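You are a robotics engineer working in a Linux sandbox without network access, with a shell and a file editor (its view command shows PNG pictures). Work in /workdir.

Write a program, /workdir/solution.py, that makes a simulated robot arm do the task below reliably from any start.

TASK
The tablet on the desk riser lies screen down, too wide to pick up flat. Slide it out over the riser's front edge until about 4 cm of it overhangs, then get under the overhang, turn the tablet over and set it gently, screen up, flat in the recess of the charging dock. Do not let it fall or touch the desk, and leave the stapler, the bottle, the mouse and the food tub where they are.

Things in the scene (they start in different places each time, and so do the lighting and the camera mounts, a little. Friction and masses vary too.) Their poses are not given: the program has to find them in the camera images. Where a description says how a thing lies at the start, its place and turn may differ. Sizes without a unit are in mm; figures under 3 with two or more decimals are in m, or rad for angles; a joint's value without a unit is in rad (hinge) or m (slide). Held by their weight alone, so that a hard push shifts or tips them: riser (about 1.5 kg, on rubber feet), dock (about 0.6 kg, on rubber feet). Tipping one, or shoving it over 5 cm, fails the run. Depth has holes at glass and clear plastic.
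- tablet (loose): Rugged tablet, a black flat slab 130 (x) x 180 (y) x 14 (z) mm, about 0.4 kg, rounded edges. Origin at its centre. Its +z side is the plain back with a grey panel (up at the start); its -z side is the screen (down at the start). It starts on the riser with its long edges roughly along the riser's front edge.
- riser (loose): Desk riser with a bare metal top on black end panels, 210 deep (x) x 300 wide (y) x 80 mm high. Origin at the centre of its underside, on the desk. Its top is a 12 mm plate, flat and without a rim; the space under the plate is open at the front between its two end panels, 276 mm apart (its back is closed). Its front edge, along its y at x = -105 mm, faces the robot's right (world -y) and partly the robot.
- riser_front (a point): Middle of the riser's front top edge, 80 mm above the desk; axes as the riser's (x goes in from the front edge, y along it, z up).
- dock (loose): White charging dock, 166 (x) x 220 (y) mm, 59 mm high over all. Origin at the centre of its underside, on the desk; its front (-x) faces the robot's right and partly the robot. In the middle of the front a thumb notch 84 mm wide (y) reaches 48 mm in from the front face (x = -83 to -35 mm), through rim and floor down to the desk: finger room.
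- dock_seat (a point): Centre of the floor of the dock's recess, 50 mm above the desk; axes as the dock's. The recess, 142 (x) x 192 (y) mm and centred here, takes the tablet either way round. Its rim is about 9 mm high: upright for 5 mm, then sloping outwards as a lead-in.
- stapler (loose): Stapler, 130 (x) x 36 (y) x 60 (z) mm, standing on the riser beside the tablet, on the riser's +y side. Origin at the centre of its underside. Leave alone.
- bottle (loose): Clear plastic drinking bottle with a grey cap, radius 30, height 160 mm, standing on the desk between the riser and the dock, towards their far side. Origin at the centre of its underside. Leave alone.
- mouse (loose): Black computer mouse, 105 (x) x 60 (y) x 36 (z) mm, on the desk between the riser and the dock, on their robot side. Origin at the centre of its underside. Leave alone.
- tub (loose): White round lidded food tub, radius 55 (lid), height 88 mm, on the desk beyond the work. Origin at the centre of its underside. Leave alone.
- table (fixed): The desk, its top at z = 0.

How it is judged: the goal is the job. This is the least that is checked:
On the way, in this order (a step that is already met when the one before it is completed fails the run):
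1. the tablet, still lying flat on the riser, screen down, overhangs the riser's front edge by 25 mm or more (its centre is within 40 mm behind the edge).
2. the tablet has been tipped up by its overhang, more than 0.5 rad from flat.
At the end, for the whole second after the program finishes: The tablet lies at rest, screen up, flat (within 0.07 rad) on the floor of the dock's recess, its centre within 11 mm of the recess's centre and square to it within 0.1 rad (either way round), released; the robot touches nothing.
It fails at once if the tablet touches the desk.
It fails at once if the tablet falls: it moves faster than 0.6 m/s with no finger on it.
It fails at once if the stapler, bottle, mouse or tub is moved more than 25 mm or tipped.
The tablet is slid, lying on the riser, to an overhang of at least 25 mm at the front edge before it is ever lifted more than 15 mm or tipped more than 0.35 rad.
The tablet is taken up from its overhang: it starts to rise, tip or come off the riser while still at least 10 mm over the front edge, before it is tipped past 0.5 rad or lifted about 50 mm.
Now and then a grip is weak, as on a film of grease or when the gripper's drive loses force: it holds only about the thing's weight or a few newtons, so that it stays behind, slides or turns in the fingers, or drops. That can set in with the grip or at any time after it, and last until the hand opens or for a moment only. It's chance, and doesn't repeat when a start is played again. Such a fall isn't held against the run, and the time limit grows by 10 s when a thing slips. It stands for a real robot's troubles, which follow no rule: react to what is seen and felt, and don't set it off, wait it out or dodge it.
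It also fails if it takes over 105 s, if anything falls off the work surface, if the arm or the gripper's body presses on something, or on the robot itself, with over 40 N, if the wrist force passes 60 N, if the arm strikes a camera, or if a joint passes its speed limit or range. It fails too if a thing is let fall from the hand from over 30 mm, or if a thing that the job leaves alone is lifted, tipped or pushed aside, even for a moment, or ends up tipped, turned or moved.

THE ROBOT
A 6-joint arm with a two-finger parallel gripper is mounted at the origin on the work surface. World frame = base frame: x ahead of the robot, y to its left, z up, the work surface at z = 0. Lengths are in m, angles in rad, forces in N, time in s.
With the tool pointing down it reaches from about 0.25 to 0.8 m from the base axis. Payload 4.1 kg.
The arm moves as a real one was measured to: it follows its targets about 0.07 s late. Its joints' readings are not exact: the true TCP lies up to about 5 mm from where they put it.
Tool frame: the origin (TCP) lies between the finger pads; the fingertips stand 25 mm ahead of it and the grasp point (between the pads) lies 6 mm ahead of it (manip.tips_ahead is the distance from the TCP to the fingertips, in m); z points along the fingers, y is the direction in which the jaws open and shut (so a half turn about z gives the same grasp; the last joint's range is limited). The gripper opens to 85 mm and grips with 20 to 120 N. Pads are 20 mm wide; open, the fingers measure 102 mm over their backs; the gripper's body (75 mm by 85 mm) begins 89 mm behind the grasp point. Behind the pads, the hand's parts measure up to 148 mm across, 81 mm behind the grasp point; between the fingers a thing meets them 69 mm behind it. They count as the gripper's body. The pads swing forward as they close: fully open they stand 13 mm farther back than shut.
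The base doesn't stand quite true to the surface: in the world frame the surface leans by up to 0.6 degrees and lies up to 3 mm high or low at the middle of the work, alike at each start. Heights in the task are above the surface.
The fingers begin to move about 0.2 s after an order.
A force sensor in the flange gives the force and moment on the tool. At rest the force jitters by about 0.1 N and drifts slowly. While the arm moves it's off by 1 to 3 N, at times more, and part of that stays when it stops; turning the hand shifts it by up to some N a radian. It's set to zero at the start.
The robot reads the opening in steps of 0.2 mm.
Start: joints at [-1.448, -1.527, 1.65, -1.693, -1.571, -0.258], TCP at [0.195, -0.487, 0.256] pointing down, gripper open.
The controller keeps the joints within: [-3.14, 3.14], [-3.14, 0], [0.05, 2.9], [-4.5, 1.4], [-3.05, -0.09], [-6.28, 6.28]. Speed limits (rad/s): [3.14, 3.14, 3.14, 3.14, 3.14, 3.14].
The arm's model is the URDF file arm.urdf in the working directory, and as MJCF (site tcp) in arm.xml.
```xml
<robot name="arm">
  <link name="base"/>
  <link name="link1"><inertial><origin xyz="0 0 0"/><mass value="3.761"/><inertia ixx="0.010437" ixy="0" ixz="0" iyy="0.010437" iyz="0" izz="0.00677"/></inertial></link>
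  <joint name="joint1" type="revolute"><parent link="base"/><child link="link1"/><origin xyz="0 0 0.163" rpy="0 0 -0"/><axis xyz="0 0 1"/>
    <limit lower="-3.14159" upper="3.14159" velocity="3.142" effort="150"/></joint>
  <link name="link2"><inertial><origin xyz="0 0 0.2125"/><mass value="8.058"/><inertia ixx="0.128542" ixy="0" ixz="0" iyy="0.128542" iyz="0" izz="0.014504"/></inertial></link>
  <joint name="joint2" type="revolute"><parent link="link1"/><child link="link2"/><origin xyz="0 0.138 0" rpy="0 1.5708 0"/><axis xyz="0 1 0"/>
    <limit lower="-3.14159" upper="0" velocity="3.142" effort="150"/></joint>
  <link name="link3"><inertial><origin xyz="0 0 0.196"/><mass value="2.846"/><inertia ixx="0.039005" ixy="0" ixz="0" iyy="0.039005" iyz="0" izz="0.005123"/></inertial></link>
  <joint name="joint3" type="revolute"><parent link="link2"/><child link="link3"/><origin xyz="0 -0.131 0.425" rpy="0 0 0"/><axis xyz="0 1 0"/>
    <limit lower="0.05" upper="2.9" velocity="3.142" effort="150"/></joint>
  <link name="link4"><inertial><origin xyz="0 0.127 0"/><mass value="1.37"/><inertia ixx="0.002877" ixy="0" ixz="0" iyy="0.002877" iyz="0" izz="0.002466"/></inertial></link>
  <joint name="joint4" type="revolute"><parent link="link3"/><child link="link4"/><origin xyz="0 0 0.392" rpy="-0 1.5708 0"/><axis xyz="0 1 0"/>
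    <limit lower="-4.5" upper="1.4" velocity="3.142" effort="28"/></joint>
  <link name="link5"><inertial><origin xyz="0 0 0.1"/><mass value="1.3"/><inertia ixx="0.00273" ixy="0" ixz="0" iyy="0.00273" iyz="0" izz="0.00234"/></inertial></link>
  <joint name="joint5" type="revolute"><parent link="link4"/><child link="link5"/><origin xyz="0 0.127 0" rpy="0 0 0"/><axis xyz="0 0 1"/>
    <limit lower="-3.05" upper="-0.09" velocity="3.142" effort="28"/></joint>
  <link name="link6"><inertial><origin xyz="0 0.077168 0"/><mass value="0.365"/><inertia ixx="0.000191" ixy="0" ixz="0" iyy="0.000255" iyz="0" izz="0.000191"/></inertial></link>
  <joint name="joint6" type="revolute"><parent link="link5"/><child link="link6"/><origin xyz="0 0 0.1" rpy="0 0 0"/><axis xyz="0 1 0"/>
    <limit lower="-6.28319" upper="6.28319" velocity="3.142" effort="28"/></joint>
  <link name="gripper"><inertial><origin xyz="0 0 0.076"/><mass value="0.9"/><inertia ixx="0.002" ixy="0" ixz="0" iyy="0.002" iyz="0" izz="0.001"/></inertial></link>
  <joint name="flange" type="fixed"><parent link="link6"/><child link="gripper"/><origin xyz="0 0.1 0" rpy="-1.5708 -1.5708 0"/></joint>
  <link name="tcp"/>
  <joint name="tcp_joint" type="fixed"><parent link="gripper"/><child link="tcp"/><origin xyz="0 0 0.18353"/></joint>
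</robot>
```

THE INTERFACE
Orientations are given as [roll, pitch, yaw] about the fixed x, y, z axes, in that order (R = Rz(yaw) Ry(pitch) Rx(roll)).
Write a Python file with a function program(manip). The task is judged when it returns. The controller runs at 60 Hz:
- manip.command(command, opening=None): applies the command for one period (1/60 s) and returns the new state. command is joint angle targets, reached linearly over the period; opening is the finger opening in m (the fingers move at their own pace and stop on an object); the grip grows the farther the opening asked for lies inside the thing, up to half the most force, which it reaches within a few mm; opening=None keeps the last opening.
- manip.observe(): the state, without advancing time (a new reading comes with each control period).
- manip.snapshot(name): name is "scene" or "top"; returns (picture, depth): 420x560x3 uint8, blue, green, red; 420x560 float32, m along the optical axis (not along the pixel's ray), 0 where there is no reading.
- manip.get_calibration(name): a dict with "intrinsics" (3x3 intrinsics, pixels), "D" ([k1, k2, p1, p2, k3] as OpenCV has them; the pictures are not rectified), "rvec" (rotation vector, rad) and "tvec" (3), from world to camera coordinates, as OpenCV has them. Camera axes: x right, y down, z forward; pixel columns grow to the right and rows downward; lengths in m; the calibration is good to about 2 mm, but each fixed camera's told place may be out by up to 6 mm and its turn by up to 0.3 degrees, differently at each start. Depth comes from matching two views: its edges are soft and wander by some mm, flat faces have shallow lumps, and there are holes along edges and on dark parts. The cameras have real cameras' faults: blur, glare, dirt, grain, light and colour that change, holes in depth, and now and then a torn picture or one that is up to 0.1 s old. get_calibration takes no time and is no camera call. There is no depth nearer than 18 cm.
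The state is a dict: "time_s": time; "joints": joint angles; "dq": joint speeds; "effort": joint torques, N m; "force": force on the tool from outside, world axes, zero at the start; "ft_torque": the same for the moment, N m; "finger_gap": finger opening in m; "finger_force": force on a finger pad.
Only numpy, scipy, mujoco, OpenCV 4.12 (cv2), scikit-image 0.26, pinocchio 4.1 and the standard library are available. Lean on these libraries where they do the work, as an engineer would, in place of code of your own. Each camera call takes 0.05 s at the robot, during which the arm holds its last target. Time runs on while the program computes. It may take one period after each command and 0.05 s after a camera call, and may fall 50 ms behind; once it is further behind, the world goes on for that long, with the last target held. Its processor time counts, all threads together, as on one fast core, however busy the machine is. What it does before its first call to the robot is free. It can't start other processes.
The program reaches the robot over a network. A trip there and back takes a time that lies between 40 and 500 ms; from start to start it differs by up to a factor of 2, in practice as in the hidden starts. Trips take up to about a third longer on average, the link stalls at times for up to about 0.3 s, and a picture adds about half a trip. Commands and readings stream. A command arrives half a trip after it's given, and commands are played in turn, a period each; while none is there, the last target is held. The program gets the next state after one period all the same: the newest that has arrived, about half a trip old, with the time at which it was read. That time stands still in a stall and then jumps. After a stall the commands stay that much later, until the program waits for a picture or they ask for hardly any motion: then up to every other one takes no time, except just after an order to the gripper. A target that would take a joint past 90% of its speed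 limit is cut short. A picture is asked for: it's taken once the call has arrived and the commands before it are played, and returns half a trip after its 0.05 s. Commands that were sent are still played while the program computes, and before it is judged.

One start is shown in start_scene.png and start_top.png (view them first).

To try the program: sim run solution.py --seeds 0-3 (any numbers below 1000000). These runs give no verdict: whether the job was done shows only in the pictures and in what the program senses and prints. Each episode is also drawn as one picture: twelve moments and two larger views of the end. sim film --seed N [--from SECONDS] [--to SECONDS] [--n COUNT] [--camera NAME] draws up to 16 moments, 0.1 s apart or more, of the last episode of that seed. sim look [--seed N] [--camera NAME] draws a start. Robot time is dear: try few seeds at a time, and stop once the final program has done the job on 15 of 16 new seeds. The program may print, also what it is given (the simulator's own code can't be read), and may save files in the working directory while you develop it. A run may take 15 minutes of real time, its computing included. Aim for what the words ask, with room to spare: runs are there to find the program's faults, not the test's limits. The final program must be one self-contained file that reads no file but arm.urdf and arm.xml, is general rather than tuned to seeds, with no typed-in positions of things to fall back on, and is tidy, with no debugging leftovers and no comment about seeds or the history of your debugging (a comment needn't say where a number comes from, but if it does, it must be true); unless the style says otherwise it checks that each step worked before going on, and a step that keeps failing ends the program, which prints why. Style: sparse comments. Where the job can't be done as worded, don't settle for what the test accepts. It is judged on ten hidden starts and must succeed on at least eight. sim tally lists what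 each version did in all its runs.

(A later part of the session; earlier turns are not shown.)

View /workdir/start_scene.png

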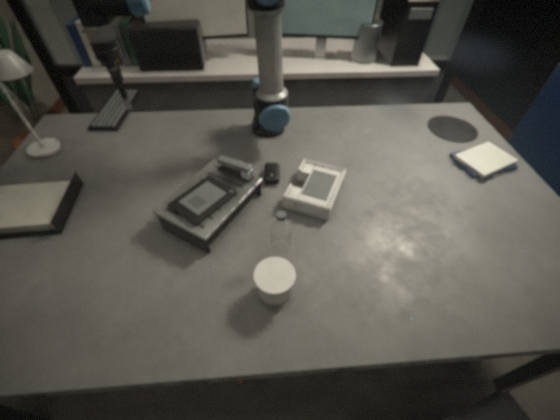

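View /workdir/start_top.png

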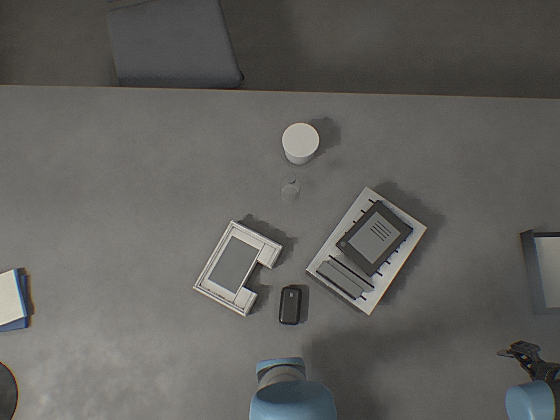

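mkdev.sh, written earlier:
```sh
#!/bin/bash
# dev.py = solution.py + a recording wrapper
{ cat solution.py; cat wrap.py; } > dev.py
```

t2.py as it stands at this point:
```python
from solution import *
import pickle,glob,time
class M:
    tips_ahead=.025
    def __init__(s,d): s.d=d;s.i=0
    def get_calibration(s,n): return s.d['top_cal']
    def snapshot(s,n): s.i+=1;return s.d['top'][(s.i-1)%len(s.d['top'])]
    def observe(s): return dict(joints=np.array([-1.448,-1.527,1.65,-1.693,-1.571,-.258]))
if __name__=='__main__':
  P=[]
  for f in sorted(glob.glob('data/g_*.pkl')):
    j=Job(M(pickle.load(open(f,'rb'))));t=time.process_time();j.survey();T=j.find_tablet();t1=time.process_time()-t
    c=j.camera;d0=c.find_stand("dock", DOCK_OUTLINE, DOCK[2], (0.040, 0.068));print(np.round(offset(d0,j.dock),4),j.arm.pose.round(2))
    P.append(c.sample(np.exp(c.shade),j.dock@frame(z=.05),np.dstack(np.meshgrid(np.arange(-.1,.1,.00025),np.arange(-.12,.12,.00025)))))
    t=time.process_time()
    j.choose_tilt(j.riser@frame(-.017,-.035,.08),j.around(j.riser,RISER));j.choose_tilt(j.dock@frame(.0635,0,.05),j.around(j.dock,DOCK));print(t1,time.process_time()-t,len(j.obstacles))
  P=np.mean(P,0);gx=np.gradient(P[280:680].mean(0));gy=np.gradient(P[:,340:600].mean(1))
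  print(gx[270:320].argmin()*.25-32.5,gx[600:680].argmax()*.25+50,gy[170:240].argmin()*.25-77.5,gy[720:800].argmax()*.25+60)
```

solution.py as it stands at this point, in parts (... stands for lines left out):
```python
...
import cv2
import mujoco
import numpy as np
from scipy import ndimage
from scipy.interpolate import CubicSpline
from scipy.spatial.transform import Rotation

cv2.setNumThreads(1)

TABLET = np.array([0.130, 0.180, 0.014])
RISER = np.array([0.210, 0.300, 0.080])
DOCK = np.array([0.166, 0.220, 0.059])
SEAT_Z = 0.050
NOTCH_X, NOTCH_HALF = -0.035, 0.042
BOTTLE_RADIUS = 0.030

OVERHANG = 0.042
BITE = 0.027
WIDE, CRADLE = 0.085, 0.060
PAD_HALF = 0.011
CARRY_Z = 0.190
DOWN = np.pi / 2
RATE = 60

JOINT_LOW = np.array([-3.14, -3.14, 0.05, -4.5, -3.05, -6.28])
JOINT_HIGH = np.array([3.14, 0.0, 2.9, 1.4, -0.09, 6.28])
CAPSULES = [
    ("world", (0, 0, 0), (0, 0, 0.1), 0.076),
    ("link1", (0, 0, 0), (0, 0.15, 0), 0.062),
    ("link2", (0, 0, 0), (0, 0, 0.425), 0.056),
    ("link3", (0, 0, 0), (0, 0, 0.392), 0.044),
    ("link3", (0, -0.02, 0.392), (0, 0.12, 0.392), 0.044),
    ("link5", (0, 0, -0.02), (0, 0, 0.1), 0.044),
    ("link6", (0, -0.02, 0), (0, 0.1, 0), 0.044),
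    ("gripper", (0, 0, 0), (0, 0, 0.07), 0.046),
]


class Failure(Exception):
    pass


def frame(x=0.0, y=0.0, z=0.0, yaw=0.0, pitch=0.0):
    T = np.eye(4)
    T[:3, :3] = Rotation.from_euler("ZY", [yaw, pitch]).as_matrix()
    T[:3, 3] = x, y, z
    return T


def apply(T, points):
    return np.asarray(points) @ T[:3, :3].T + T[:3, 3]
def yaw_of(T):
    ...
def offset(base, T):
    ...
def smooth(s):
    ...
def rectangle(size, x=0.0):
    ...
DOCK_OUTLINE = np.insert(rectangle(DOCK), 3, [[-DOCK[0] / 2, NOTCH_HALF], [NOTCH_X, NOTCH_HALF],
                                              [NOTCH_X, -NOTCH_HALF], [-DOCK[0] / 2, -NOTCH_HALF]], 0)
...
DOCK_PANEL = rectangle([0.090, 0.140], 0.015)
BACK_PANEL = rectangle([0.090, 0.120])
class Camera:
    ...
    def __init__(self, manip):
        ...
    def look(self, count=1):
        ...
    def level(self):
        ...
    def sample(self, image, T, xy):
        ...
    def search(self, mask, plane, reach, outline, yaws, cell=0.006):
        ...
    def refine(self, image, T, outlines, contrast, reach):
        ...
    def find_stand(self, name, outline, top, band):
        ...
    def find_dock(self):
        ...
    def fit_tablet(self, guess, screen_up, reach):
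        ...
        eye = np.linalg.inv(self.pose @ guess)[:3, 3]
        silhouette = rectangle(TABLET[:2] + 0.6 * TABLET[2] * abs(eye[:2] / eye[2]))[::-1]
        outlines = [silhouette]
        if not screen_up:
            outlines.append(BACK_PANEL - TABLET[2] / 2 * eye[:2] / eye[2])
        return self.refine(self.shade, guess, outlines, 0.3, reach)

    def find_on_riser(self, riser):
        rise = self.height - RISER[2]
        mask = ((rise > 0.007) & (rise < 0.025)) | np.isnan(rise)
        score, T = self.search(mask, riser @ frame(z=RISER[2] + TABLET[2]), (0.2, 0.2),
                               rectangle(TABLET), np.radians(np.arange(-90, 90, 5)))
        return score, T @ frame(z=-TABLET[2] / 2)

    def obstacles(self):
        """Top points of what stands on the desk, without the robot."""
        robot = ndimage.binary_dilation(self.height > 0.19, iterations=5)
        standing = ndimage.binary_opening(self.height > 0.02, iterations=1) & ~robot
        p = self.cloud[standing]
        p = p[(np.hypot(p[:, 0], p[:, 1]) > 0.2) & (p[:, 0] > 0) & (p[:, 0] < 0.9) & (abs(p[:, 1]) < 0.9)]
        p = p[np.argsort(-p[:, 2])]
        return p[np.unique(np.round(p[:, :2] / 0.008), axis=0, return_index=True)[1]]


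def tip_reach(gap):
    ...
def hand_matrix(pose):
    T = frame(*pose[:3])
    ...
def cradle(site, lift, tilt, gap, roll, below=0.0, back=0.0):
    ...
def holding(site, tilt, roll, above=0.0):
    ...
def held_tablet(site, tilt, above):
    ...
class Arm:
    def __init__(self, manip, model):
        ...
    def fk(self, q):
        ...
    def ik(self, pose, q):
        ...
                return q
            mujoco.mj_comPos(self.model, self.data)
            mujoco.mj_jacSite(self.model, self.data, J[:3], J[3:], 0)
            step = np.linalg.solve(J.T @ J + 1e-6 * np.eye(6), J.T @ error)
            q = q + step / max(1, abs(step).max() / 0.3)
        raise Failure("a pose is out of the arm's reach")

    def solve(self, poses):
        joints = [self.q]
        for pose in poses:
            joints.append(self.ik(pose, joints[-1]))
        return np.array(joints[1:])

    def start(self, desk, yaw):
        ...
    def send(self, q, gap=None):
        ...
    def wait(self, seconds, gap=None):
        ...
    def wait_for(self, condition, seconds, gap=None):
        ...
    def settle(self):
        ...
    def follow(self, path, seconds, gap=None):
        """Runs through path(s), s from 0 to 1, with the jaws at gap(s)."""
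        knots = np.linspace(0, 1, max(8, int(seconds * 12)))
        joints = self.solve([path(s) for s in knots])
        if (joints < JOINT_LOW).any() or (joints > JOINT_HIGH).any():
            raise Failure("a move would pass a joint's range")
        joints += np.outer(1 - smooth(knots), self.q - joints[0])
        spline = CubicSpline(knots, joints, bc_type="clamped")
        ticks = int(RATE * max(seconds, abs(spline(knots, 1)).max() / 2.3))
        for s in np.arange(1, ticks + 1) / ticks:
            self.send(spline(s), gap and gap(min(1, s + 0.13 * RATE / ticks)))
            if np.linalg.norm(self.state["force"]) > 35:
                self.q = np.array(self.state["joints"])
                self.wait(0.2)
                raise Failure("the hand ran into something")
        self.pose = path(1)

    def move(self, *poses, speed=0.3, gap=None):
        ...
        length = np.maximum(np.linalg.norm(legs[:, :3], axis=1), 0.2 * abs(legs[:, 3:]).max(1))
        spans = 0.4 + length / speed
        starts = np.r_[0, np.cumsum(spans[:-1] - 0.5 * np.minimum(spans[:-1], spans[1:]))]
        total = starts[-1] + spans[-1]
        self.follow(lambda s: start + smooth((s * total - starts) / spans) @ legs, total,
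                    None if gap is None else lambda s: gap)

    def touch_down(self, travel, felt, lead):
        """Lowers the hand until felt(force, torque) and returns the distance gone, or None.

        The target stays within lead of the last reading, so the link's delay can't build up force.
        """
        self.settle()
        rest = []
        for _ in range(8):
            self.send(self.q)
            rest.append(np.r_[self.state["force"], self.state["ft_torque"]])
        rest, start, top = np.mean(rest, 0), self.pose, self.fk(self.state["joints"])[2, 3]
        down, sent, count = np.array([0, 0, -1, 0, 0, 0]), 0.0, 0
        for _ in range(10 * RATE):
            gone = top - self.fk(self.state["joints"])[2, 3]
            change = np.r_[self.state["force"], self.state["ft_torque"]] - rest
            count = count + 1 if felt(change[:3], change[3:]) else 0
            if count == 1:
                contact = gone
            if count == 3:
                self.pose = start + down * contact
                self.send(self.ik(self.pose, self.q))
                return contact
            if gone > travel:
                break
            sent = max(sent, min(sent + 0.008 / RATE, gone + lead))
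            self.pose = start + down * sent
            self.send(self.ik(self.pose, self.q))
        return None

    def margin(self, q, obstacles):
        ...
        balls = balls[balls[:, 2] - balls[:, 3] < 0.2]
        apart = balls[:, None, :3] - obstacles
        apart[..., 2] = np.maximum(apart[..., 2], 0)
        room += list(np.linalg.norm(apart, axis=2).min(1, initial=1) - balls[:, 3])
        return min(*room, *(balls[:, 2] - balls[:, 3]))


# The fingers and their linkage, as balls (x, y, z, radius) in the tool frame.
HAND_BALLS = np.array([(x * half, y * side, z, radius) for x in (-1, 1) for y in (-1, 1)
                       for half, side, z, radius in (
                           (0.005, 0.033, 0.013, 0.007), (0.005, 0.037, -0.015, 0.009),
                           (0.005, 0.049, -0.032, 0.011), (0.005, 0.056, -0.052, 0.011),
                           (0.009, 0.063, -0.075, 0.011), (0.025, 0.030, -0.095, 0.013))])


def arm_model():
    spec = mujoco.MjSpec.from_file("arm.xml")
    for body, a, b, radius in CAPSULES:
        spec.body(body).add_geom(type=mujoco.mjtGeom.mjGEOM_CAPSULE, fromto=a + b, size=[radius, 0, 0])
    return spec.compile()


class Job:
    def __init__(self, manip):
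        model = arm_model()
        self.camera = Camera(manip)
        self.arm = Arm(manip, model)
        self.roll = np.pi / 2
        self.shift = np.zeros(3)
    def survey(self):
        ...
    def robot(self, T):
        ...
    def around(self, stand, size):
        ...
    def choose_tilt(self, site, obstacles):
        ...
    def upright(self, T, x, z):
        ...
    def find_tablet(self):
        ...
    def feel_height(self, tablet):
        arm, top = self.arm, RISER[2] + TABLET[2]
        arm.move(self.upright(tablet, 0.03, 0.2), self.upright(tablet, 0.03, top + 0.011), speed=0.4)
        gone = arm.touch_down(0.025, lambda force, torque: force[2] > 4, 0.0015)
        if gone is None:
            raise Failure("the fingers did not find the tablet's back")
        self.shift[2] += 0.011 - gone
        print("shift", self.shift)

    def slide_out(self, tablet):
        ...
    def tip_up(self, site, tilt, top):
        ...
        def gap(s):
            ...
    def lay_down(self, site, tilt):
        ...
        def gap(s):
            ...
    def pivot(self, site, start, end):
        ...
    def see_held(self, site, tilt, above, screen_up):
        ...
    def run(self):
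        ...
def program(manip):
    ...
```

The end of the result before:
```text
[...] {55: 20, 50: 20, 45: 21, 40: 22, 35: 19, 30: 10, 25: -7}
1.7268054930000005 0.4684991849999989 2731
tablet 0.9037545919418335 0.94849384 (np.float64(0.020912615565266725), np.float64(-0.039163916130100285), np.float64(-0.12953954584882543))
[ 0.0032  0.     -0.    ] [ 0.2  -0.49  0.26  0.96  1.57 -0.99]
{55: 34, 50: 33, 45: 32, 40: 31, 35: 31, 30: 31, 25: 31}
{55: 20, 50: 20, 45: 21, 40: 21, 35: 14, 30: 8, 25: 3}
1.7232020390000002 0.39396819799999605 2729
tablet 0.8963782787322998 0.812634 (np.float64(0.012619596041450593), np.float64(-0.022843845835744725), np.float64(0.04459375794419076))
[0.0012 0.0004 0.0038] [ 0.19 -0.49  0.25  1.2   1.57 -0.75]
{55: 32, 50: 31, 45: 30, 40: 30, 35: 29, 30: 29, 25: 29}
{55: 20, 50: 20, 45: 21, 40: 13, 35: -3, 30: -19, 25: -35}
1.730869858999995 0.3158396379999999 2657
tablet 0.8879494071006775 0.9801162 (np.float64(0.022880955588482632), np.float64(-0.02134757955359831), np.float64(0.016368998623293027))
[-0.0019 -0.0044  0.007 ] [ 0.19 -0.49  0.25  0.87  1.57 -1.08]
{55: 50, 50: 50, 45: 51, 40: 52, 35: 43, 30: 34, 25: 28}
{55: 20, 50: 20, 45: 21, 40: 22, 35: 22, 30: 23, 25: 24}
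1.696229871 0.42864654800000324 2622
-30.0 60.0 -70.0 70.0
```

```bash
cd /workdir; ./mkdev.sh; time sim run dev.py --seeds 0; ls pics
```

```text
seed 0: ran (41.17 s, 0.53 s of it while the program computed)
  peaks (forces smoothed over 0.04 s; joint_speed as a share of its limit): {'wrist_N': 14.98, 'joint_speed': 0.73}
  printed:
    tablet 0.9174469709396362 0.72880435 (np.float64(0.02201878745094199), np.float64(-0.02022523220645084), np.float64(0.09791007424426539))
    shift [ 0.          0.         -0.00466808]
    {55: 45, 50: 46, 45: 46, 40: 46, 35: 39, 30: 33, 25: 28}
    tablet 0.8444743156433105 0.63346 (np.float64(-0.07689873821294735), np.float64(-0.02890125500034013), np.float64(0.011055941070811239))
    shift [-0.00334386 -0.00385246 -0.00466808]
    held 0.75 [-0.001   0.0013 -0.0074]
    {55: 15, 50: 16, 45: 16, 40: 17, 35: 18, 30: 19, 25: 20}
    held 0.75 [-0.0008 -0.0048 -0.0046]
    held 0.92 [-0.0001 -0.0029  0.0069]
    dock [-0.0001 -0.0024  0.0063]
    held 0.94 [-0.0001 -0.0031  0.0097]
    dock [ 0.     -0.0001  0.0025]
    gone 0.005435513205724066
    final 0.965709 [-0.0036 -0.0025 -0.0046]
    logs/1799217613730629337.pkl
seed 0 drawn, picture: /workdir/pics/film_17_0.png
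1 run
film_17_0.png
look_1.png
part_0_1.png

real	1m42.814s
user	0m0.049s
sys	0m0.008s
```

View /workdir/pics/film_17_0.png

```bash
cd /workdir; python3 -c "import matplotlib" ; cat > pl.py <<'E'
import pickle,sys,glob,numpy as np,cv2
from solution import *
f=sys.argv[1] if len(sys.argv)>1 else sorted(glob.glob('logs/*.pkl'))[-1]
d=pickle.load(open(f,'rb'));L=d['log']
t=np.array([l[2]['time_s'] for l in L]);g=lambda k:np.array([l[2][k] for l in L])
W=1800;H=230;rows=[]
t0,t1=(float(sys.argv[2]),float(sys.argv[3])) if len(sys.argv)>3 else (0,t[-1])
X=lambda t:(t-t0)/(t1-t0)*(W-1);sel=(t>=t0)&(t<=t1)
for name,y in(('force',g('force')),('torque',g('ft_torque')),('gap mm / cmd / fingerN',np.c_[g('finger_gap')*1000,[(l[1] if l[1] is not None else .085)*1000 for l in L],g('finger_force')])):
    im=np.full((H,W,3),255,'u1');lo,hi=y[sel].min(),y[sel].max();Y=lambda v:(H-10)-(v-lo)/(hi-lo)*(H-30)
    st=10**np.floor(np.log10((hi-lo)/2))
    for v in np.arange(np.ceil(lo/st)*st,hi,st*(2 if (hi-lo)/st>9 else 1)):cv2.line(im,(0,int(Y(v))),(W,int(Y(v))),(220,)*3);cv2.putText(im,f'{v:.1f}',(0,int(Y(v))),0,.4,0)
    for s in range(int(t0),int(t1)+1):cv2.line(im,(int(X(s)),0),(int(X(s)),H),(235,)*3);cv2.putText(im,str(s),(int(X(s)),H-1),0,.35,0)
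    for i in range(1,len(L)):
        if L[i][3]!=L[i-1][3]:cv2.putText(im,L[i][3],(int(X(t[i])),22+i%3*9),0,.35,(120,0,120))
    for k,c in enumerate([(0,0,255),(0,160,0),(255,0,0)]):cv2.polylines(im,[np.c_[X(t),Y(y[:,k])][sel].astype('i4')],False,c)
    cv2.putText(im,name,(40,10),0,.45,0);rows.append(im)
P=[]
for guess,up,(sc,T),shade,h,pose,K in d['fits']:
    c=Camera.__new__(Camera);c.pose=pose;c.K=K
    gr=np.dstack(np.meshgrid(np.arange(-.1125,.1124,.001),np.arange(-.13,.1299,.001)))
    p=c.sample(np.exp(shade)-10,T,gr);p=cv2.cvtColor(np.clip(p/np.percentile(p,99)*240,0,255).astype('u1'),cv2.COLOR_GRAY2BGR)
    o=rectangle(TABLET)
    for a,b in zip(o,np.roll(o,-1,0)):
        for s in np.linspace(0,1,10):cv2.circle(p,tuple(np.round((a+s*(b-a))*1000+[112.5,130]).astype(int).tolist()),1,(0,0,255))
    hh=c.sample(h,T,gr)-apply(T,np.dstack([gr,0*gr[...,0]]))[...,2];q=cv2.applyColorMap(np.clip(np.nan_to_num(hh)*4000+128,0,255).astype('u1'),cv2.COLORMAP_TURBO);q[np.isnan(hh)]=0
    P.append(np.vstack([p,q]))
P=P[-8:];P+=[0*P[0]]*(8-len(P));rows.append(np.hstack(P))
cv2.imwrite('a.png',np.vstack(rows))
E
python3 pl.py
```

View /workdir/a.png

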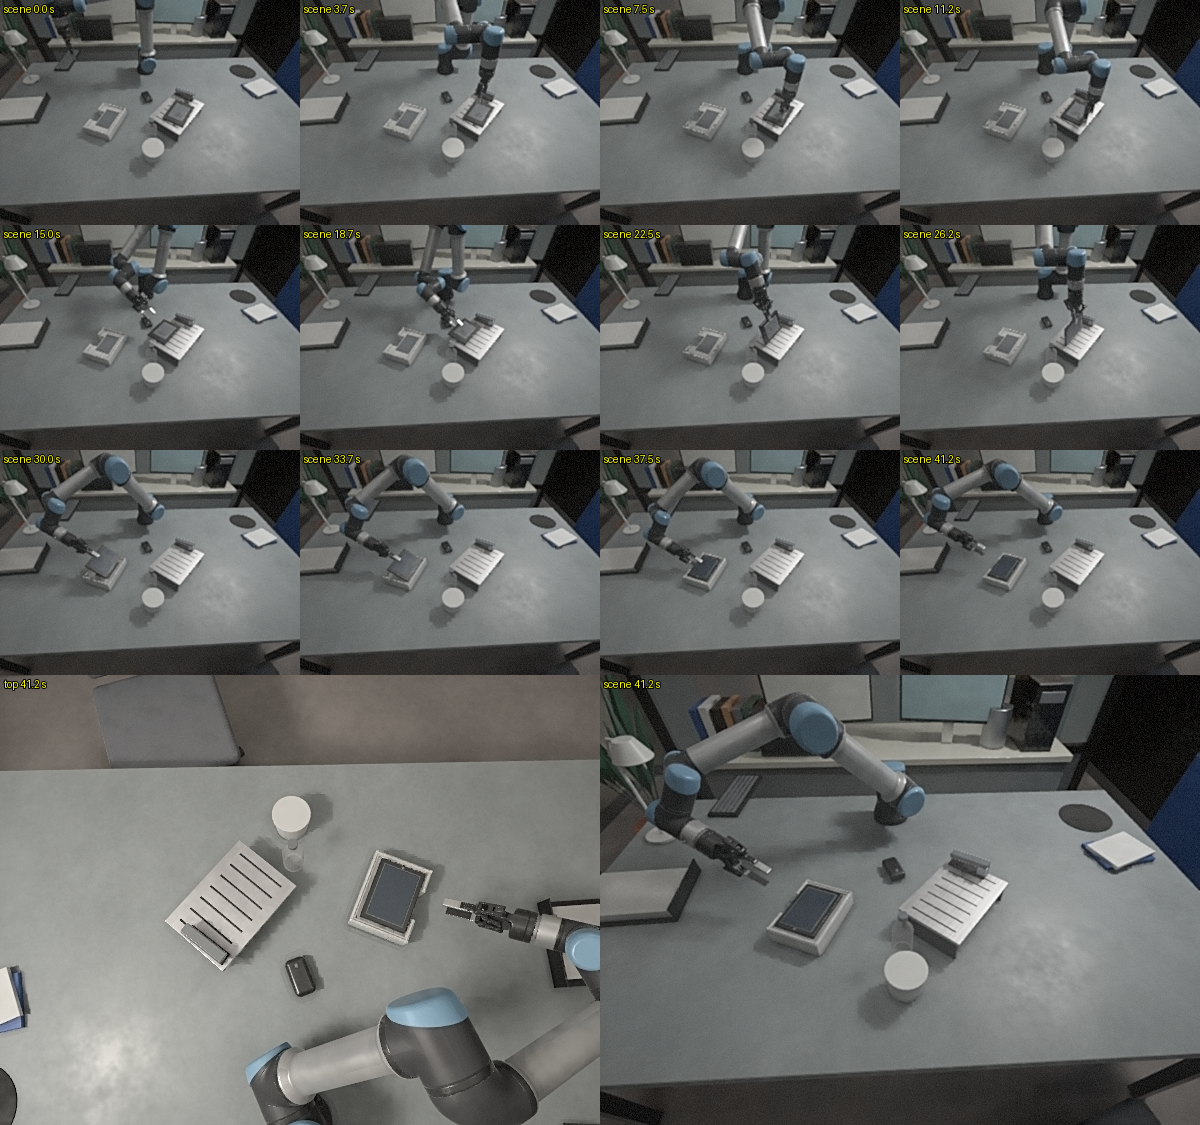

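```text
Traceback (most recent call last):
  File "<string>", line 1, in <module>
    import matplotlib
ModuleNotFoundError: No module named 'matplotlib'
```

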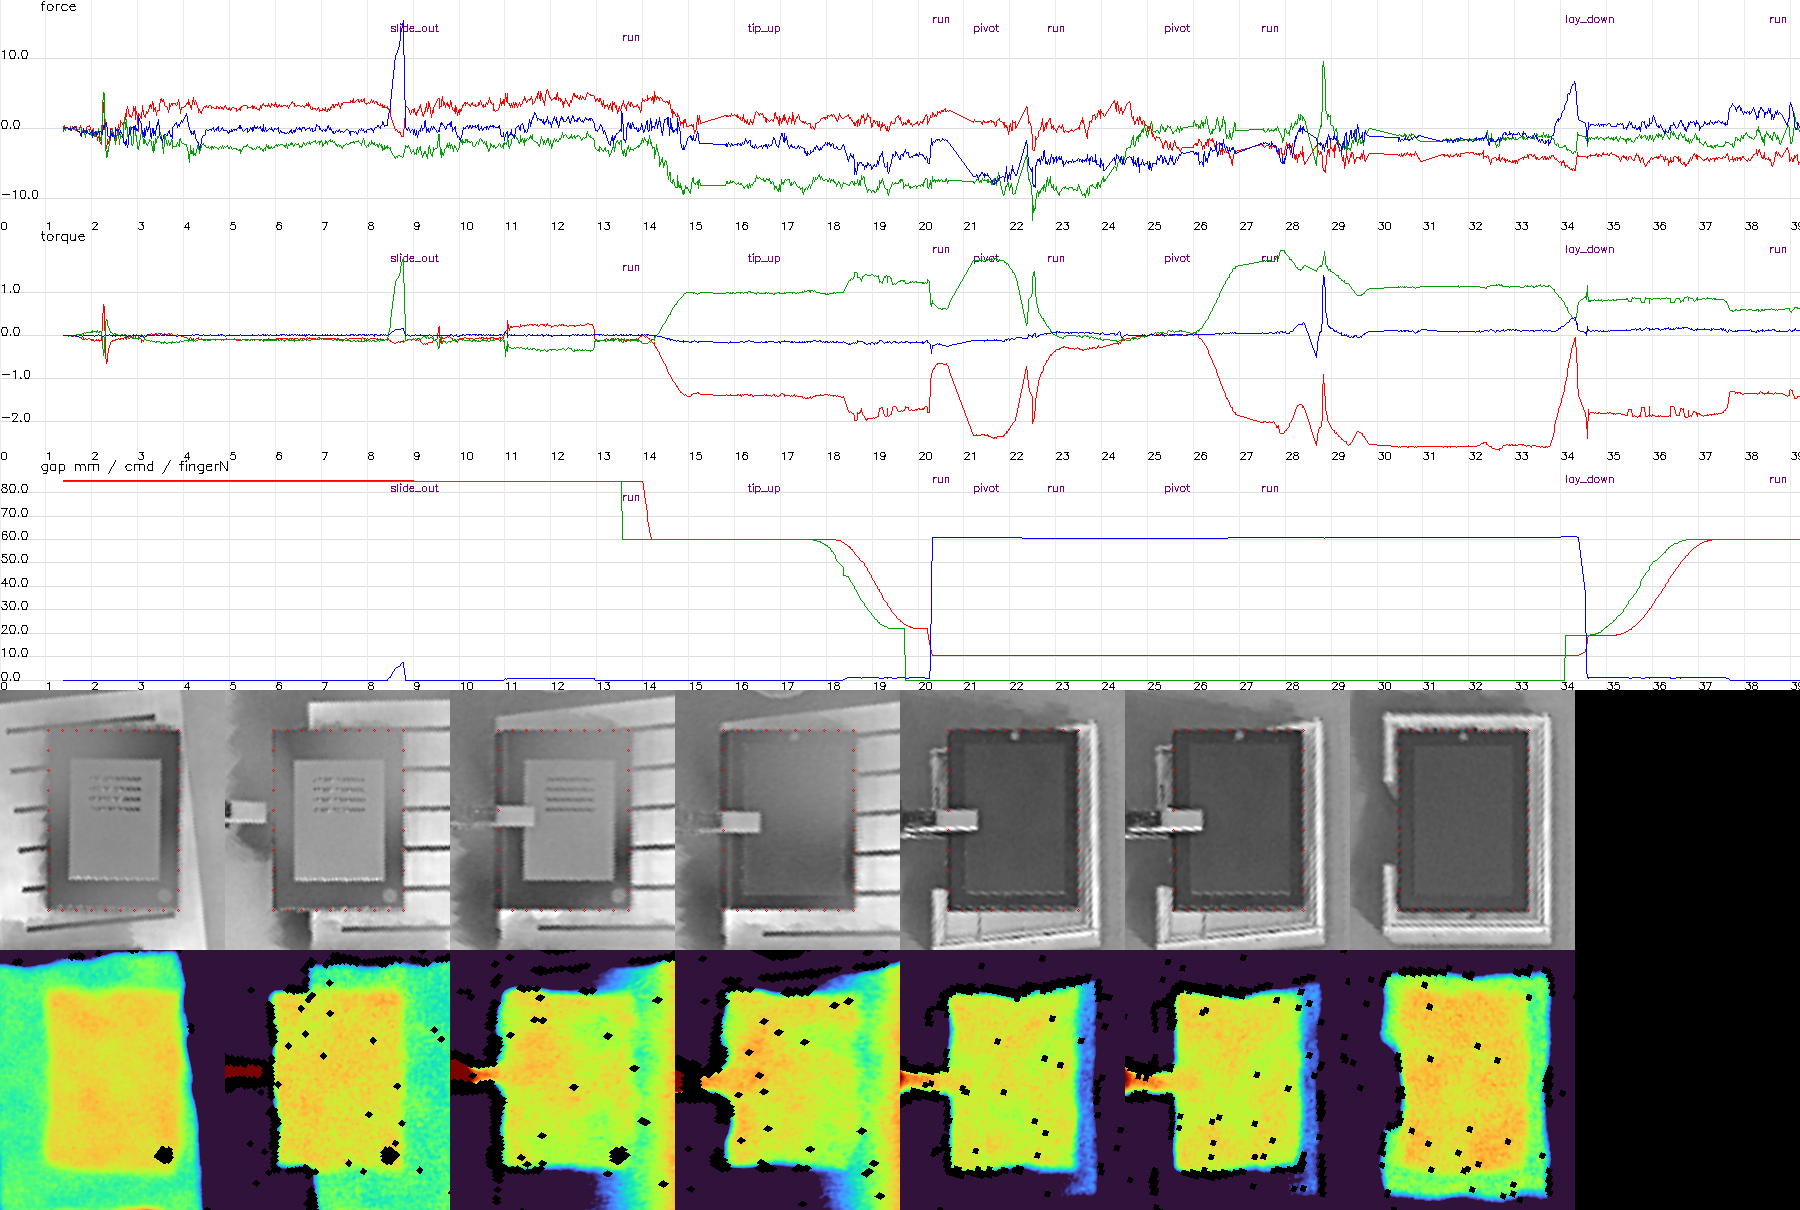

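```bash
cd /workdir; cp solution.py v1.py; python3 - <<'E'
s=open('solution.py').read()
s=s[:s.index('class Job:')]
s=s.replace('''class Failure(Exception):
    pass
''','''class Failure(Exception):
    """The job can't go on."""


class Setback(Exception):
    """A step failed and the hand is empty, so the job can go on from a fresh look."""
''')
s=s.replace("RATE = 60\n","RATE = 60\nATTEMPTS = 4\n")
s=s.replace("CARRY_Z = 0.190\n","SKIM, HOVER, CARRY_Z = 0.008, 0.022, 0.190\nTIPPED = 0.58\n")
s=s.replace("BOTTLE_RADIUS = 0.030\n","")
s=s.replace("SEAT_Z = 0.050\n","RECESS = np.array([0.142, 0.192])\nSEAT_Z = 0.050\n")
# hand balls next to the capsules
a=s.index("# The fingers and their linkage");b=s.index("def arm_model")
balls=s[a:b].rstrip()+"\n";s=s[:a]+s[b:]
s=s.replace('''0.046),
]
''','''0.046),
]
'''+balls)
a=s.index("    def find_on_riser");b=s.index("    def obstacles")
s=s[:a]+'''    def shows_back(self, tablet):
        top = tablet @ frame(z=TABLET[2] / 2)
        return self.refine(self.shade, top, [BACK_PANEL], 0.2, 0.004)[0] > 0.45

    def find_lying(self, surface, band):
        """Frame of the tablet's centre if its top lies within band above the surface, else None."""
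        rise = self.height - surface[2, 3]
        score, T = self.search((rise > band[0]) & (rise < band[1]), surface @ frame(z=TABLET[2]),
                               (0.2, 0.22), rectangle(TABLET), np.radians(np.arange(-90, 90, 4)), 0.004)
        if score < 0.45:
            return None
        _, T = self.fit_tablet(T @ frame(z=-TABLET[2] / 2), True, 0.012)
        return self.fit_tablet(T, False, 0.004)[1] if self.shows_back(T) else T

    def top_plane(self, tablet):
        """Slopes and middle height of what is seen within the tablet's outline."""
        xy = np.dstack(np.meshgrid(np.linspace(-0.05, 0.05, 25), np.linspace(-0.075, 0.075, 37)))
        z = self.sample(self.height, tablet @ frame(z=TABLET[2] / 2), xy)
        seen = np.isfinite(z)
        return np.linalg.lstsq(np.c_[xy[seen], np.ones(seen.sum())], z[seen], rcond=None)[0]

'''+s[b:]
a=s.index("        for s in np.arange(1, ticks + 1)");b=s.index("        self.pose = path(1)")
s=s[:a]+'''        strained = 0
        for s in np.arange(1, ticks + 1) / ticks:
            # The fingers answer later than the arm, so their orders go out earlier.
            self.send(spline(s), gap and gap(min(1, s + 0.13 * RATE / ticks)))
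            strained = strained + 1 if np.linalg.norm(self.state["force"]) > 35 else 0
            if strained > 4:
                for q in np.linspace(self.q, self.state["joints"], 20):
                    self.send(q)
                raise Failure("the hand ran into something")
'''+s[b:]
s=s.replace("felt(force, torque) and","felt(force, torque, finger force) and").replace("felt(change[:3], change[3:])",'felt(change[:3], change[3:], self.state["finger_force"])')
s+='''class Stand:
    """The riser or the dock, with what has been learnt about working there."""

    def __init__(self, pose, size, level, obstacles):
        self.surface = pose @ frame(z=level)
        local = apply(np.linalg.inv(pose), obstacles)
        self.neighbours = obstacles[(abs(local[:, :2]) > size[:2] / 2 + 0.012).any(1)]
        self.shift = np.zeros(3)
        self.tilt = None

    def robot(self, T):
        """Where the arm has to go to reach a frame that the camera saw."""
        return frame(*self.shift) @ T

    def site(self, x, y, yaw=0.0):
        """The arm's site for a tablet whose centre is at x, y on the surface."""
        return self.robot(self.surface @ frame(x, y, yaw=yaw) @ frame(TABLET[0] / 2))


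class Job:
    def __init__(self, manip):
        model = arm_model()
        self.camera = camera = Camera(manip)
        self.arm = Arm(manip, model)
        self.roll = np.pi / 2

        camera.look(3)
        self.obstacles = camera.obstacles()
        riser = camera.find_stand("riser", rectangle(RISER), RISER[2], (0.066, 0.15))
        self.riser = Stand(riser, RISER, RISER[2], self.obstacles)
        self.dock = Stand(camera.find_dock(), DOCK, SEAT_Z, self.obstacles)
        self.arm.start(camera.desk, yaw_of(riser))

    def locate(self):
        """The stand that the tablet lies on, and the tablet's frame, from the latest look."""
        for _ in range(3):
            for stand, band in ((self.riser, (0.007, 0.025)), (self.dock, (0.010, 0.030))):
                tablet = self.camera.find_lying(stand.surface, band)
                if tablet is not None:
                    return stand, tablet
            self.camera.look(2)
        raise Failure("the tablet lies neither flat on the riser nor on the dock")

    def flattest(self, poses, least, obstacles):
        """The least hand tilt for which all of poses(tilt) have room."""
        arm, margins = self.arm, {}
        steep = poses(DOWN)[0]
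        q = arm.solve(np.linspace(arm.pose, steep, 6))[-1]
        for tilt in np.arange(least, 1.0, 0.07)[::-1]:
            try:
                joints = arm.solve(poses(tilt), q)
            except Failure:
                break
            q = joints[0]
            margins[tilt] = min(arm.margin(j, obstacles) for j in joints)
        enough = min(0.012, max(margins.values(), default=0) - 0.002)
        if enough < 0:
            raise Failure("there is no room for the hand")
        return min(tilt for tilt, margin in margins.items() if margin >= enough)

    def plan_tilt(self, stand, x, y):
        site = stand.site(x, y)
        stand.tilt = self.flattest(
            lambda tilt: [holding(site, tilt, self.roll), self.under(site, tilt),
                          self.under(site, tilt, 0.045), self.standing_off(site, tilt)],
            0.44, stand.neighbours)

    def under(self, site, tilt, back=0.0):
        return cradle(site, 0, tilt, CRADLE, self.roll, 0.008, back)

    def standing_off(self, site, tilt):
        return self.under(site @ frame(z=0.03), tilt, 0.07)

    def upright(self, T, x, z):
        """Open hand pointing down, its fingertips at x in the frame T and z above the riser."""
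        p = apply(self.riser.robot(T), [x, 0, 0])
        p[2] = RISER[2] + self.riser.shift[2] + z + tip_reach(WIDE)
        return np.r_[p, yaw_of(T), DOWN, 0]

    def hop(self, pose, gap):
        """Takes the empty hand to the pose, over everything on the desk if it is far."""
        ends = np.array([self.arm.pose, pose])
        ends[:, 2] = np.maximum(ends[:, 2], 0.24)
        far = np.linalg.norm(ends[1, :2] - ends[0, :2]) > 0.06
        self.arm.move(*(ends if far else []), pose, speed=0.35, gap=gap)

    def feel_height(self, tablet):
        """Touches the tablet's back, to tie the arm's heights to the camera's."""
        above = 0.013
        self.hop(self.upright(tablet, 0.03, TABLET[2] + above), WIDE)
        gone = self.arm.touch_down(0.027, lambda force, torque, pad: force[2] > 7 or pad > 1.5, 0.0018)
        if gone is None:
            raise Failure("the fingers did not find the tablet's back")
        self.riser.shift[2] = self.dock.shift[2] = above - gone

    def slide_out(self, tablet):
        """Pushes the back edge with both fingers, which also squares the tablet."""
        arm, riser = self.arm, self.riser
        _, y, yaw = offset(riser.surface, tablet)
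        if abs(yaw) > 0.6:
            raise Failure("the tablet lies across the riser")
        behind, low, high = TABLET[0] / 2 + PAD_HALF, 0.004, 0.035
        x, y = (TABLET[0] - RISER[0]) / 2 - OVERHANG, np.clip(y, -0.04, -0.03)
        goal = riser.surface @ frame(x, y)
        self.hop(self.upright(tablet, 0.03, high), WIDE)
        arm.move(self.upright(tablet, behind + 0.018, high), self.upright(tablet, behind + 0.018, low), speed=0.2)
        arm.move(self.upright(goal, behind, low), speed=0.05)
        arm.move(self.upright(goal, behind + 0.008, low), self.upright(goal, behind + 0.008, 0.09), speed=0.25)
        self.plan_tilt(riser, x, y)
        arm.move(self.standing_off(riser.site(x, y), riser.tilt), gap=CRADLE)
        self.camera.look(2)
        stand, tablet = self.locate()
        missed = offset(goal, tablet)[0]
        if stand is not riser or abs(missed) > 0.02:
            raise Setback("the tablet did not follow the push")
        riser.shift -= riser.surface[:3, 0] * missed
        return tablet

    def ready_to_lift(self, tablet):
        x, y, yaw = offset(self.riser.surface, tablet)
        overhang = (TABLET[0] - RISER[0]) / 2 - x
        return overhang > 0.036 and abs(yaw) < 0.07 and -0.06 < y < -0.015

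    def gripped(self):
        state = self.arm.state
        return state["finger_force"] > 25 and 0.006 < state["finger_gap"] < 0.017

    def release(self, gap):
        if not self.arm.wait_for(lambda s: s["finger_gap"] > gap - 0.003 and s["finger_force"] < 10, 2.0, gap):
            raise Failure("the fingers do not open")

    def close(self):
        self.arm.send(self.arm.q, 0.0)
        return self.arm.wait_for(lambda s: self.gripped() or s["finger_gap"] < 0.004, 1.5) and self.gripped()

    def secure(self, site, tilt, above):
        """If the grip has gone weak, rests the tablet's far edge on the site and grips anew."""
        if self.gripped():
            return
        for gap in (0.022, 0.03):
            if self.arm.state["finger_gap"] < 0.004:
                break
            print("The grip is weak: gripping anew.")
            self.arm.move(holding(site, tilt, self.roll, 0.002), speed=0.05)
            self.release(gap)
            if self.close():
                self.arm.move(holding(site, tilt, self.roll, above), speed=0.1)
                return
        if self.arm.state["finger_gap"] >= 0.004:
            raise Failure("the fingers keep failing to hold the tablet")
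        self.arm.move(self.arm.pose + [0, 0, 0.05, 0, 0, 0], self.standing_off(site @ frame(z=0.06), max(tilt, TIPPED)))
        raise Setback("the tablet is not in the fingers")

    def tip_up(self, site, tilt, top):
        """Lifts the near edge with the lower finger until the tablet lies along it, then grips."""
        arm = self.arm
        self.hop(self.standing_off(site, tilt), CRADLE)
        arm.move(self.under(site, tilt, 0.045))
        arm.move(self.under(site, tilt), speed=0.08)
        arm.move(cradle(site, 0, tilt, CRADLE, self.roll), speed=0.05)

        def gap(s):
            return CRADLE + smooth(s) * (0.021 - CRADLE)

        arm.follow(lambda s: cradle(site, smooth(s) * top, tilt + smooth(s) * (top - tilt), gap(s), self.roll),
                   2.0, gap)
        arm.move(holding(site, top, self.roll, 0.004))
        self.close()
        self.secure(site, top, 0.004)

    def lay_down(self, site, tilt):
        """With the far edge resting on the site, lowers the near edge on the lower finger."""
        arm, loose = self.arm, TABLET[2] + 0.005
        self.release(loose)

        def gap(s):
            return loose + smooth(s) * (CRADLE - loose)

        arm.follow(lambda s: cradle(site, (1 - smooth(s)) * tilt, tilt, gap(s), self.roll), 2.5, gap)
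        arm.move(self.under(site, tilt), speed=0.03)
        arm.move(self.under(site, tilt, 0.045), speed=0.1)
        arm.move(self.standing_off(site, tilt))

    def see_held(self, stand, site, tilt, above, screen_up):
        """Where the held tablet should be and where it is seen, or None for the latter."""
        guess = frame(*-stand.shift) @ held_tablet(site, tilt, above)
        self.arm.wait(0.15)
        for _ in range(3):
            self.camera.look()
            score, seen = self.camera.fit_tablet(guess, screen_up, 0.024)
            if score > 0.4:
                return guess, seen
        return guess, None

    def turn_over(self, site, tilt):
        """Stands the tablet on end just above the riser, spins it half a turn and leans it back."""
        def lean(start, end):
            self.arm.follow(lambda s: holding(site, start + smooth(s) * (end - start), self.roll, SKIM), 1.6)
            self.secure(site, end, SKIM)

        lean(tilt, DOWN)
        self.roll = -self.roll
        self.arm.move(holding(site, DOWN, self.roll, SKIM))
        self.secure(site, DOWN, SKIM)
        lean(DOWN, tilt)

    def take_from_riser(self, tablet):
        """Leaves the tablet in the hand, screen up, just above the riser."""
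        riser = self.riser
        screen_up = not self.camera.shows_back(tablet)
        for pushes in range(3):
            if riser.tilt is not None and self.ready_to_lift(tablet):
                break
            if pushes == 2:
                raise Setback("the overhang is not right")
            tablet = self.slide_out(tablet)
        site, top = riser.site(*offset(riser.surface, tablet)), max(riser.tilt, TIPPED)
        self.tip_up(site, riser.tilt, top)
        self.arm.move(holding(site, top, self.roll, SKIM))
        if not screen_up:
            self.turn_over(site, top)
        guess, seen = self.see_held(riser, site, top, SKIM, True)
        self.secure(site, top, SKIM)
        if seen is not None:
            slid, _, turned = offset(guess, seen)
            if abs(slid) < 0.006 and abs(turned) < 0.05 and not self.camera.shows_back(seen):
                return site
        self.arm.move(holding(site, top, self.roll, 0.004), speed=0.05)
        self.lay_down(site, top)
        raise Setback("the tablet shifted in the fingers")

    def take_from_dock(self, tablet):
        x, y, yaw = offset(self.dock.surface, tablet)
        if self.camera.shows_back(tablet) or not -0.04 < x < 0.02 or abs(y) > 0.05 or abs(yaw) > 0.35:
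            raise Failure("the tablet lies on the dock where the finger can't take it up again")
        site = self.dock.site(min(x, 0.003), np.clip(y, -0.012, 0.012), yaw) @ frame(z=0.003)
        self.tip_up(site, self.dock.tilt, self.dock.tilt)
        self.arm.move(holding(site, self.dock.tilt, self.roll, HOVER), speed=0.1)

    def carry(self, start):
        end = self.dock.site(0, 0)

        def line(tilt):
            return np.linspace(holding(start, tilt, self.roll, CARRY_Z - RISER[2]),
                               holding(end, tilt, self.roll, CARRY_Z - SEAT_Z), 6)

        tilt = self.flattest(line, max(self.riser.tilt, self.dock.tilt), np.zeros((1, 3)))
        self.arm.move(*line(tilt)[[0, -1]], holding(end, self.dock.tilt, self.roll, HOVER), speed=0.35)

    def line_up(self):
        """Steers the held tablet's far edge over its place in the recess and returns that site."""
        dock = self.dock
        site, seat = dock.site(0, 0), dock.surface @ frame(TABLET[0] / 2)
        for _ in range(4):
            self.secure(site, dock.tilt, HOVER)
            _, seen = self.see_held(dock, site, dock.tilt, HOVER, True)
            if not self.gripped():
                continue
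            if seen is None:
                raise Failure("the tablet can't be made out above the dock")
            edge = seen @ frame(TABLET[0] / 2, 0, -TABLET[2] / 2, np.pi / 2)
            dx, dy, turn = offset(seat, edge)
            turn -= np.pi / 2
            if np.hypot(dx, dy) < 0.002 and abs(turn) < 0.015:
                return site
            dock.shift -= seat[:3, :2] @ [dx, dy]
            site = dock.robot(seat) @ frame(yaw=offset(seat, site)[2] - turn)
            self.arm.move(holding(site, dock.tilt, self.roll, HOVER), speed=0.1)
        raise Failure("the tablet can't be lined up with the recess")

    def set_in_dock(self):
        site, tilt, above = self.line_up(), self.dock.tilt, 0.012
        self.arm.move(holding(site, tilt, self.roll, above), speed=0.05)
        gone = self.arm.touch_down(above + 0.006, lambda force, torque, pad: np.linalg.norm(torque) > 0.3, 0.003)
        site = site @ frame(z=0 if gone is None else min(above - gone, 0.006) - 0.002)
        self.lay_down(site, tilt)

    def seated(self, tablet):
        corners = apply(np.linalg.inv(self.dock.surface) @ tablet, np.c_[rectangle(TABLET), np.zeros(4)])
        *slopes, top = self.camera.top_plane(tablet)
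        return ((abs(corners[:, :2]) < RECESS / 2 + 0.0015).all() and np.hypot(*slopes) < 0.05
                and top < SEAT_Z + TABLET[2] + 0.004 and not self.camera.shows_back(tablet))

    def run(self):
        stand, tablet = self.locate()
        if stand is not self.riser:
            raise Failure("the tablet is not on the riser")
        self.plan_tilt(self.dock, 0, 0)
        self.feel_height(tablet)
        for _ in range(ATTEMPTS):
            try:
                if stand is self.riser:
                    self.carry(self.take_from_riser(tablet))
                else:
                    self.take_from_dock(tablet)
                self.set_in_dock()
            except Setback as reason:
                print(f"Setback: {reason}.")
            self.camera.look(3)
            stand, tablet = self.locate()
            if stand is self.dock and self.seated(tablet):
                print("Done: the tablet lies screen up in the dock.")
                return
        raise Failure(f"the tablet is not seated after {ATTEMPTS} attempts")


def program(manip):
    try:
        Job(manip).run()
    except Failure as reason:
        print(f"Stopped: {reason}.")
'''
s=s.replace('''    def solve(self, poses):
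        joints = [self.q]''','''    def solve(self, poses, q=None):
        joints = [self.q if q is None else q]''')
open('solution.py','w').write(s)
E
cat >> wrap.py <<'E'
def _hook(cls,name,fmt):
    o=getattr(cls,name)
    def w(self,*a,**k):
        r=o(self,*a,**k);print(' ',name,fmt(self,a,r));return r
    setattr(cls,name,w)
_mm=lambda o:np.round(np.array(o)*1000,1)
_hook(Arm,'touch_down',lambda s,a,r:r and round(r*1000,1))
_hook(Job,'flattest',lambda s,a,r:round(np.degrees(r)))
_hook(Job,'see_held',lambda s,a,r:(round(float(_fits[-1][2][0]),2),r[1] is not None and _mm(offset(*r)).tolist(),'t',s.arm.state['time_s']))
_hook(Job,'locate',lambda s,a,r:('riser' if r[0] is s.riser else 'dock',_mm(offset(r[0].surface,r[1])).tolist(),round(float(_fits[-1][2][0]),2),_mm(s.camera.top_plane(r[1])).tolist()))
E
cat > t3.py <<'E'
from t2 import *
def dbg(c,surface,band):
    rise=c.height-surface[2,3]
    return c.search((rise>band[0])&(rise<band[1]),surface@frame(z=.014),(.2,.22),rectangle(TABLET),np.radians(np.arange(-90,90,4)),.004)[0]
for f in sorted(glob.glob('data/g_*.pkl')):
    j=Job(M(pickle.load(open(f,'rb'))));c=j.camera;st,T=j.locate()
    j.plan_tilt(j.dock,0,0);j.plan_tilt(j.riser,-.082,-.035)
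    print(np.round(offset(st.surface,T),4),np.round([c.refine(c.shade,T@frame(z=.007),[BACK_PANEL],.2,.004)[0],dbg(c,j.riser.surface,(.007,.025)),dbg(c,j.dock.surface,(.01,.03))],2),c.top_plane(T).round(4),c.top_plane(j.dock.surface@frame(.02)).round(4),np.degrees([j.riser.tilt,j.dock.tilt]).round())
d=pickle.load(open(sorted(glob.glob('logs/*'))[0],'rb'))
j=Job(M(dict(top_cal=d['cal'],top=[s[2] for s in d['shots']])));c=j.camera
for i in range(6):
    c.look();T=d['fits'][i+1][2][1];print(np.round([c.refine(c.shade,T@frame(z=.007),[BACK_PANEL],.2,.004)[0],dbg(c,j.riser.surface,(.007,.025)),dbg(c,j.dock.surface,(.01,.03))],2),c.top_plane(T).round(4))
st,T=j.locate();print(offset(st.surface,T),j.seated(T))
E
python3 t3.py
```

```text
[ 0.0168 -0.0301 -0.0043] [1.   0.84 0.  ] [-0.0025 -0.0058  0.0948] [0.0119 0.0048 0.0507] [25. 25.]
[ 0.0216 -0.0203  0.0967] [0.92 0.91 0.  ] [-0.0013  0.004   0.0942] [0.0254 0.0044 0.0505] [25. 25.]
[ 0.0016 -0.0338 -0.0075] [1.   0.89 0.  ] [0.0142 0.0017 0.0952] [ 0.007  -0.0125  0.0513] [25. 37.]
[-0.0001 -0.0331 -0.0424] [0.59 0.89 0.  ] [-0.0053  0.0031  0.0938] [0.0136 0.0027 0.0504] [25. 25.]
[ 0.0101 -0.0415 -0.0839] [1.   0.89 0.  ] [-0.0115  0.0172  0.0945] [ 0.0161 -0.      0.051 ] [25. 25.]
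[ 0.0046 -0.0428 -0.1485] [1.   0.91 0.02] [-0.0145 -0.0067  0.0946] [ 0.0228 -0.0004  0.0508] [25. 25.]
[ 0.0133 -0.0178 -0.0273] [1.   0.89 0.  ] [-0.0041 -0.0025  0.094 ] [0.0245 0.0038 0.0511] [25. 25.]
[ 0.0209 -0.0301 -0.0114] [1.  0.9 0. ] [ 0.0081 -0.0046  0.0939] [-0.0007  0.0062  0.0506] [25. 25.]
[ 0.0117 -0.0378 -0.0915] [1.   0.89 0.  ] [-0.0103  0.007   0.0948] [0.0022 0.0114 0.0506] [25. 25.]
[ 0.009  -0.0325 -0.1505] [1.   0.91 0.08] [-0.0018 -0.0096  0.0939] [-0.0078  0.0049  0.0509] [25. 45.]
[ 0.0217 -0.0189  0.0245] [1.   0.89 0.  ] [-0.0065  0.006   0.0954] [ 0.0463 -0.0044  0.0501] [25. 25.]
[ 0.0159 -0.0343  0.0618] [0.98 0.91 0.  ] [ 0.0052 -0.0011  0.0944] [0.0129 0.0047 0.0502] [25. 25.]
[ 0.0182 -0.0458 -0.1283] [0.9 0.9 0. ] [ 0.0267 -0.0044  0.0945] [-0.      0.0177  0.0508] [25. 41.]
[ 0.0211 -0.0391 -0.1304] [0.99 0.9  0.  ] [ 0.0123 -0.0015  0.095 ] [0.0029 0.0006 0.0516] [25. 33.]
[ 0.0126 -0.0229  0.0419] [0.98 0.91 0.06] [ 0.0106 -0.0058  0.095 ] [-0.0078  0.0065  0.0504] [25. 41.]
[ 0.0229 -0.0214  0.0164] [0.99 0.89 0.  ] [ 0.017  -0.0043  0.0944] [0.0224 0.0023 0.0503] [25. 25.]
[0.91 0.87 0.  ] [-0.0031 -0.0038  0.0938]
[0.85 0.12 0.  ] [-0.5841 -0.029   0.1295]
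[0.19 0.13 0.  ] [-0.6021 -0.0242  0.1303]
[0.22 0.06 0.06] [-0.4385 -0.005   0.1123]
[0.28 0.05 0.05] [-0.4442 -0.0009  0.113 ]
[0.24 0.05 0.83] [ 0.0035 -0.0025  0.0652]
(np.float64(-0.003458251791692829), np.float64(-0.0023297461019611276), np.float64(-0.0043860023023860415)) True
```

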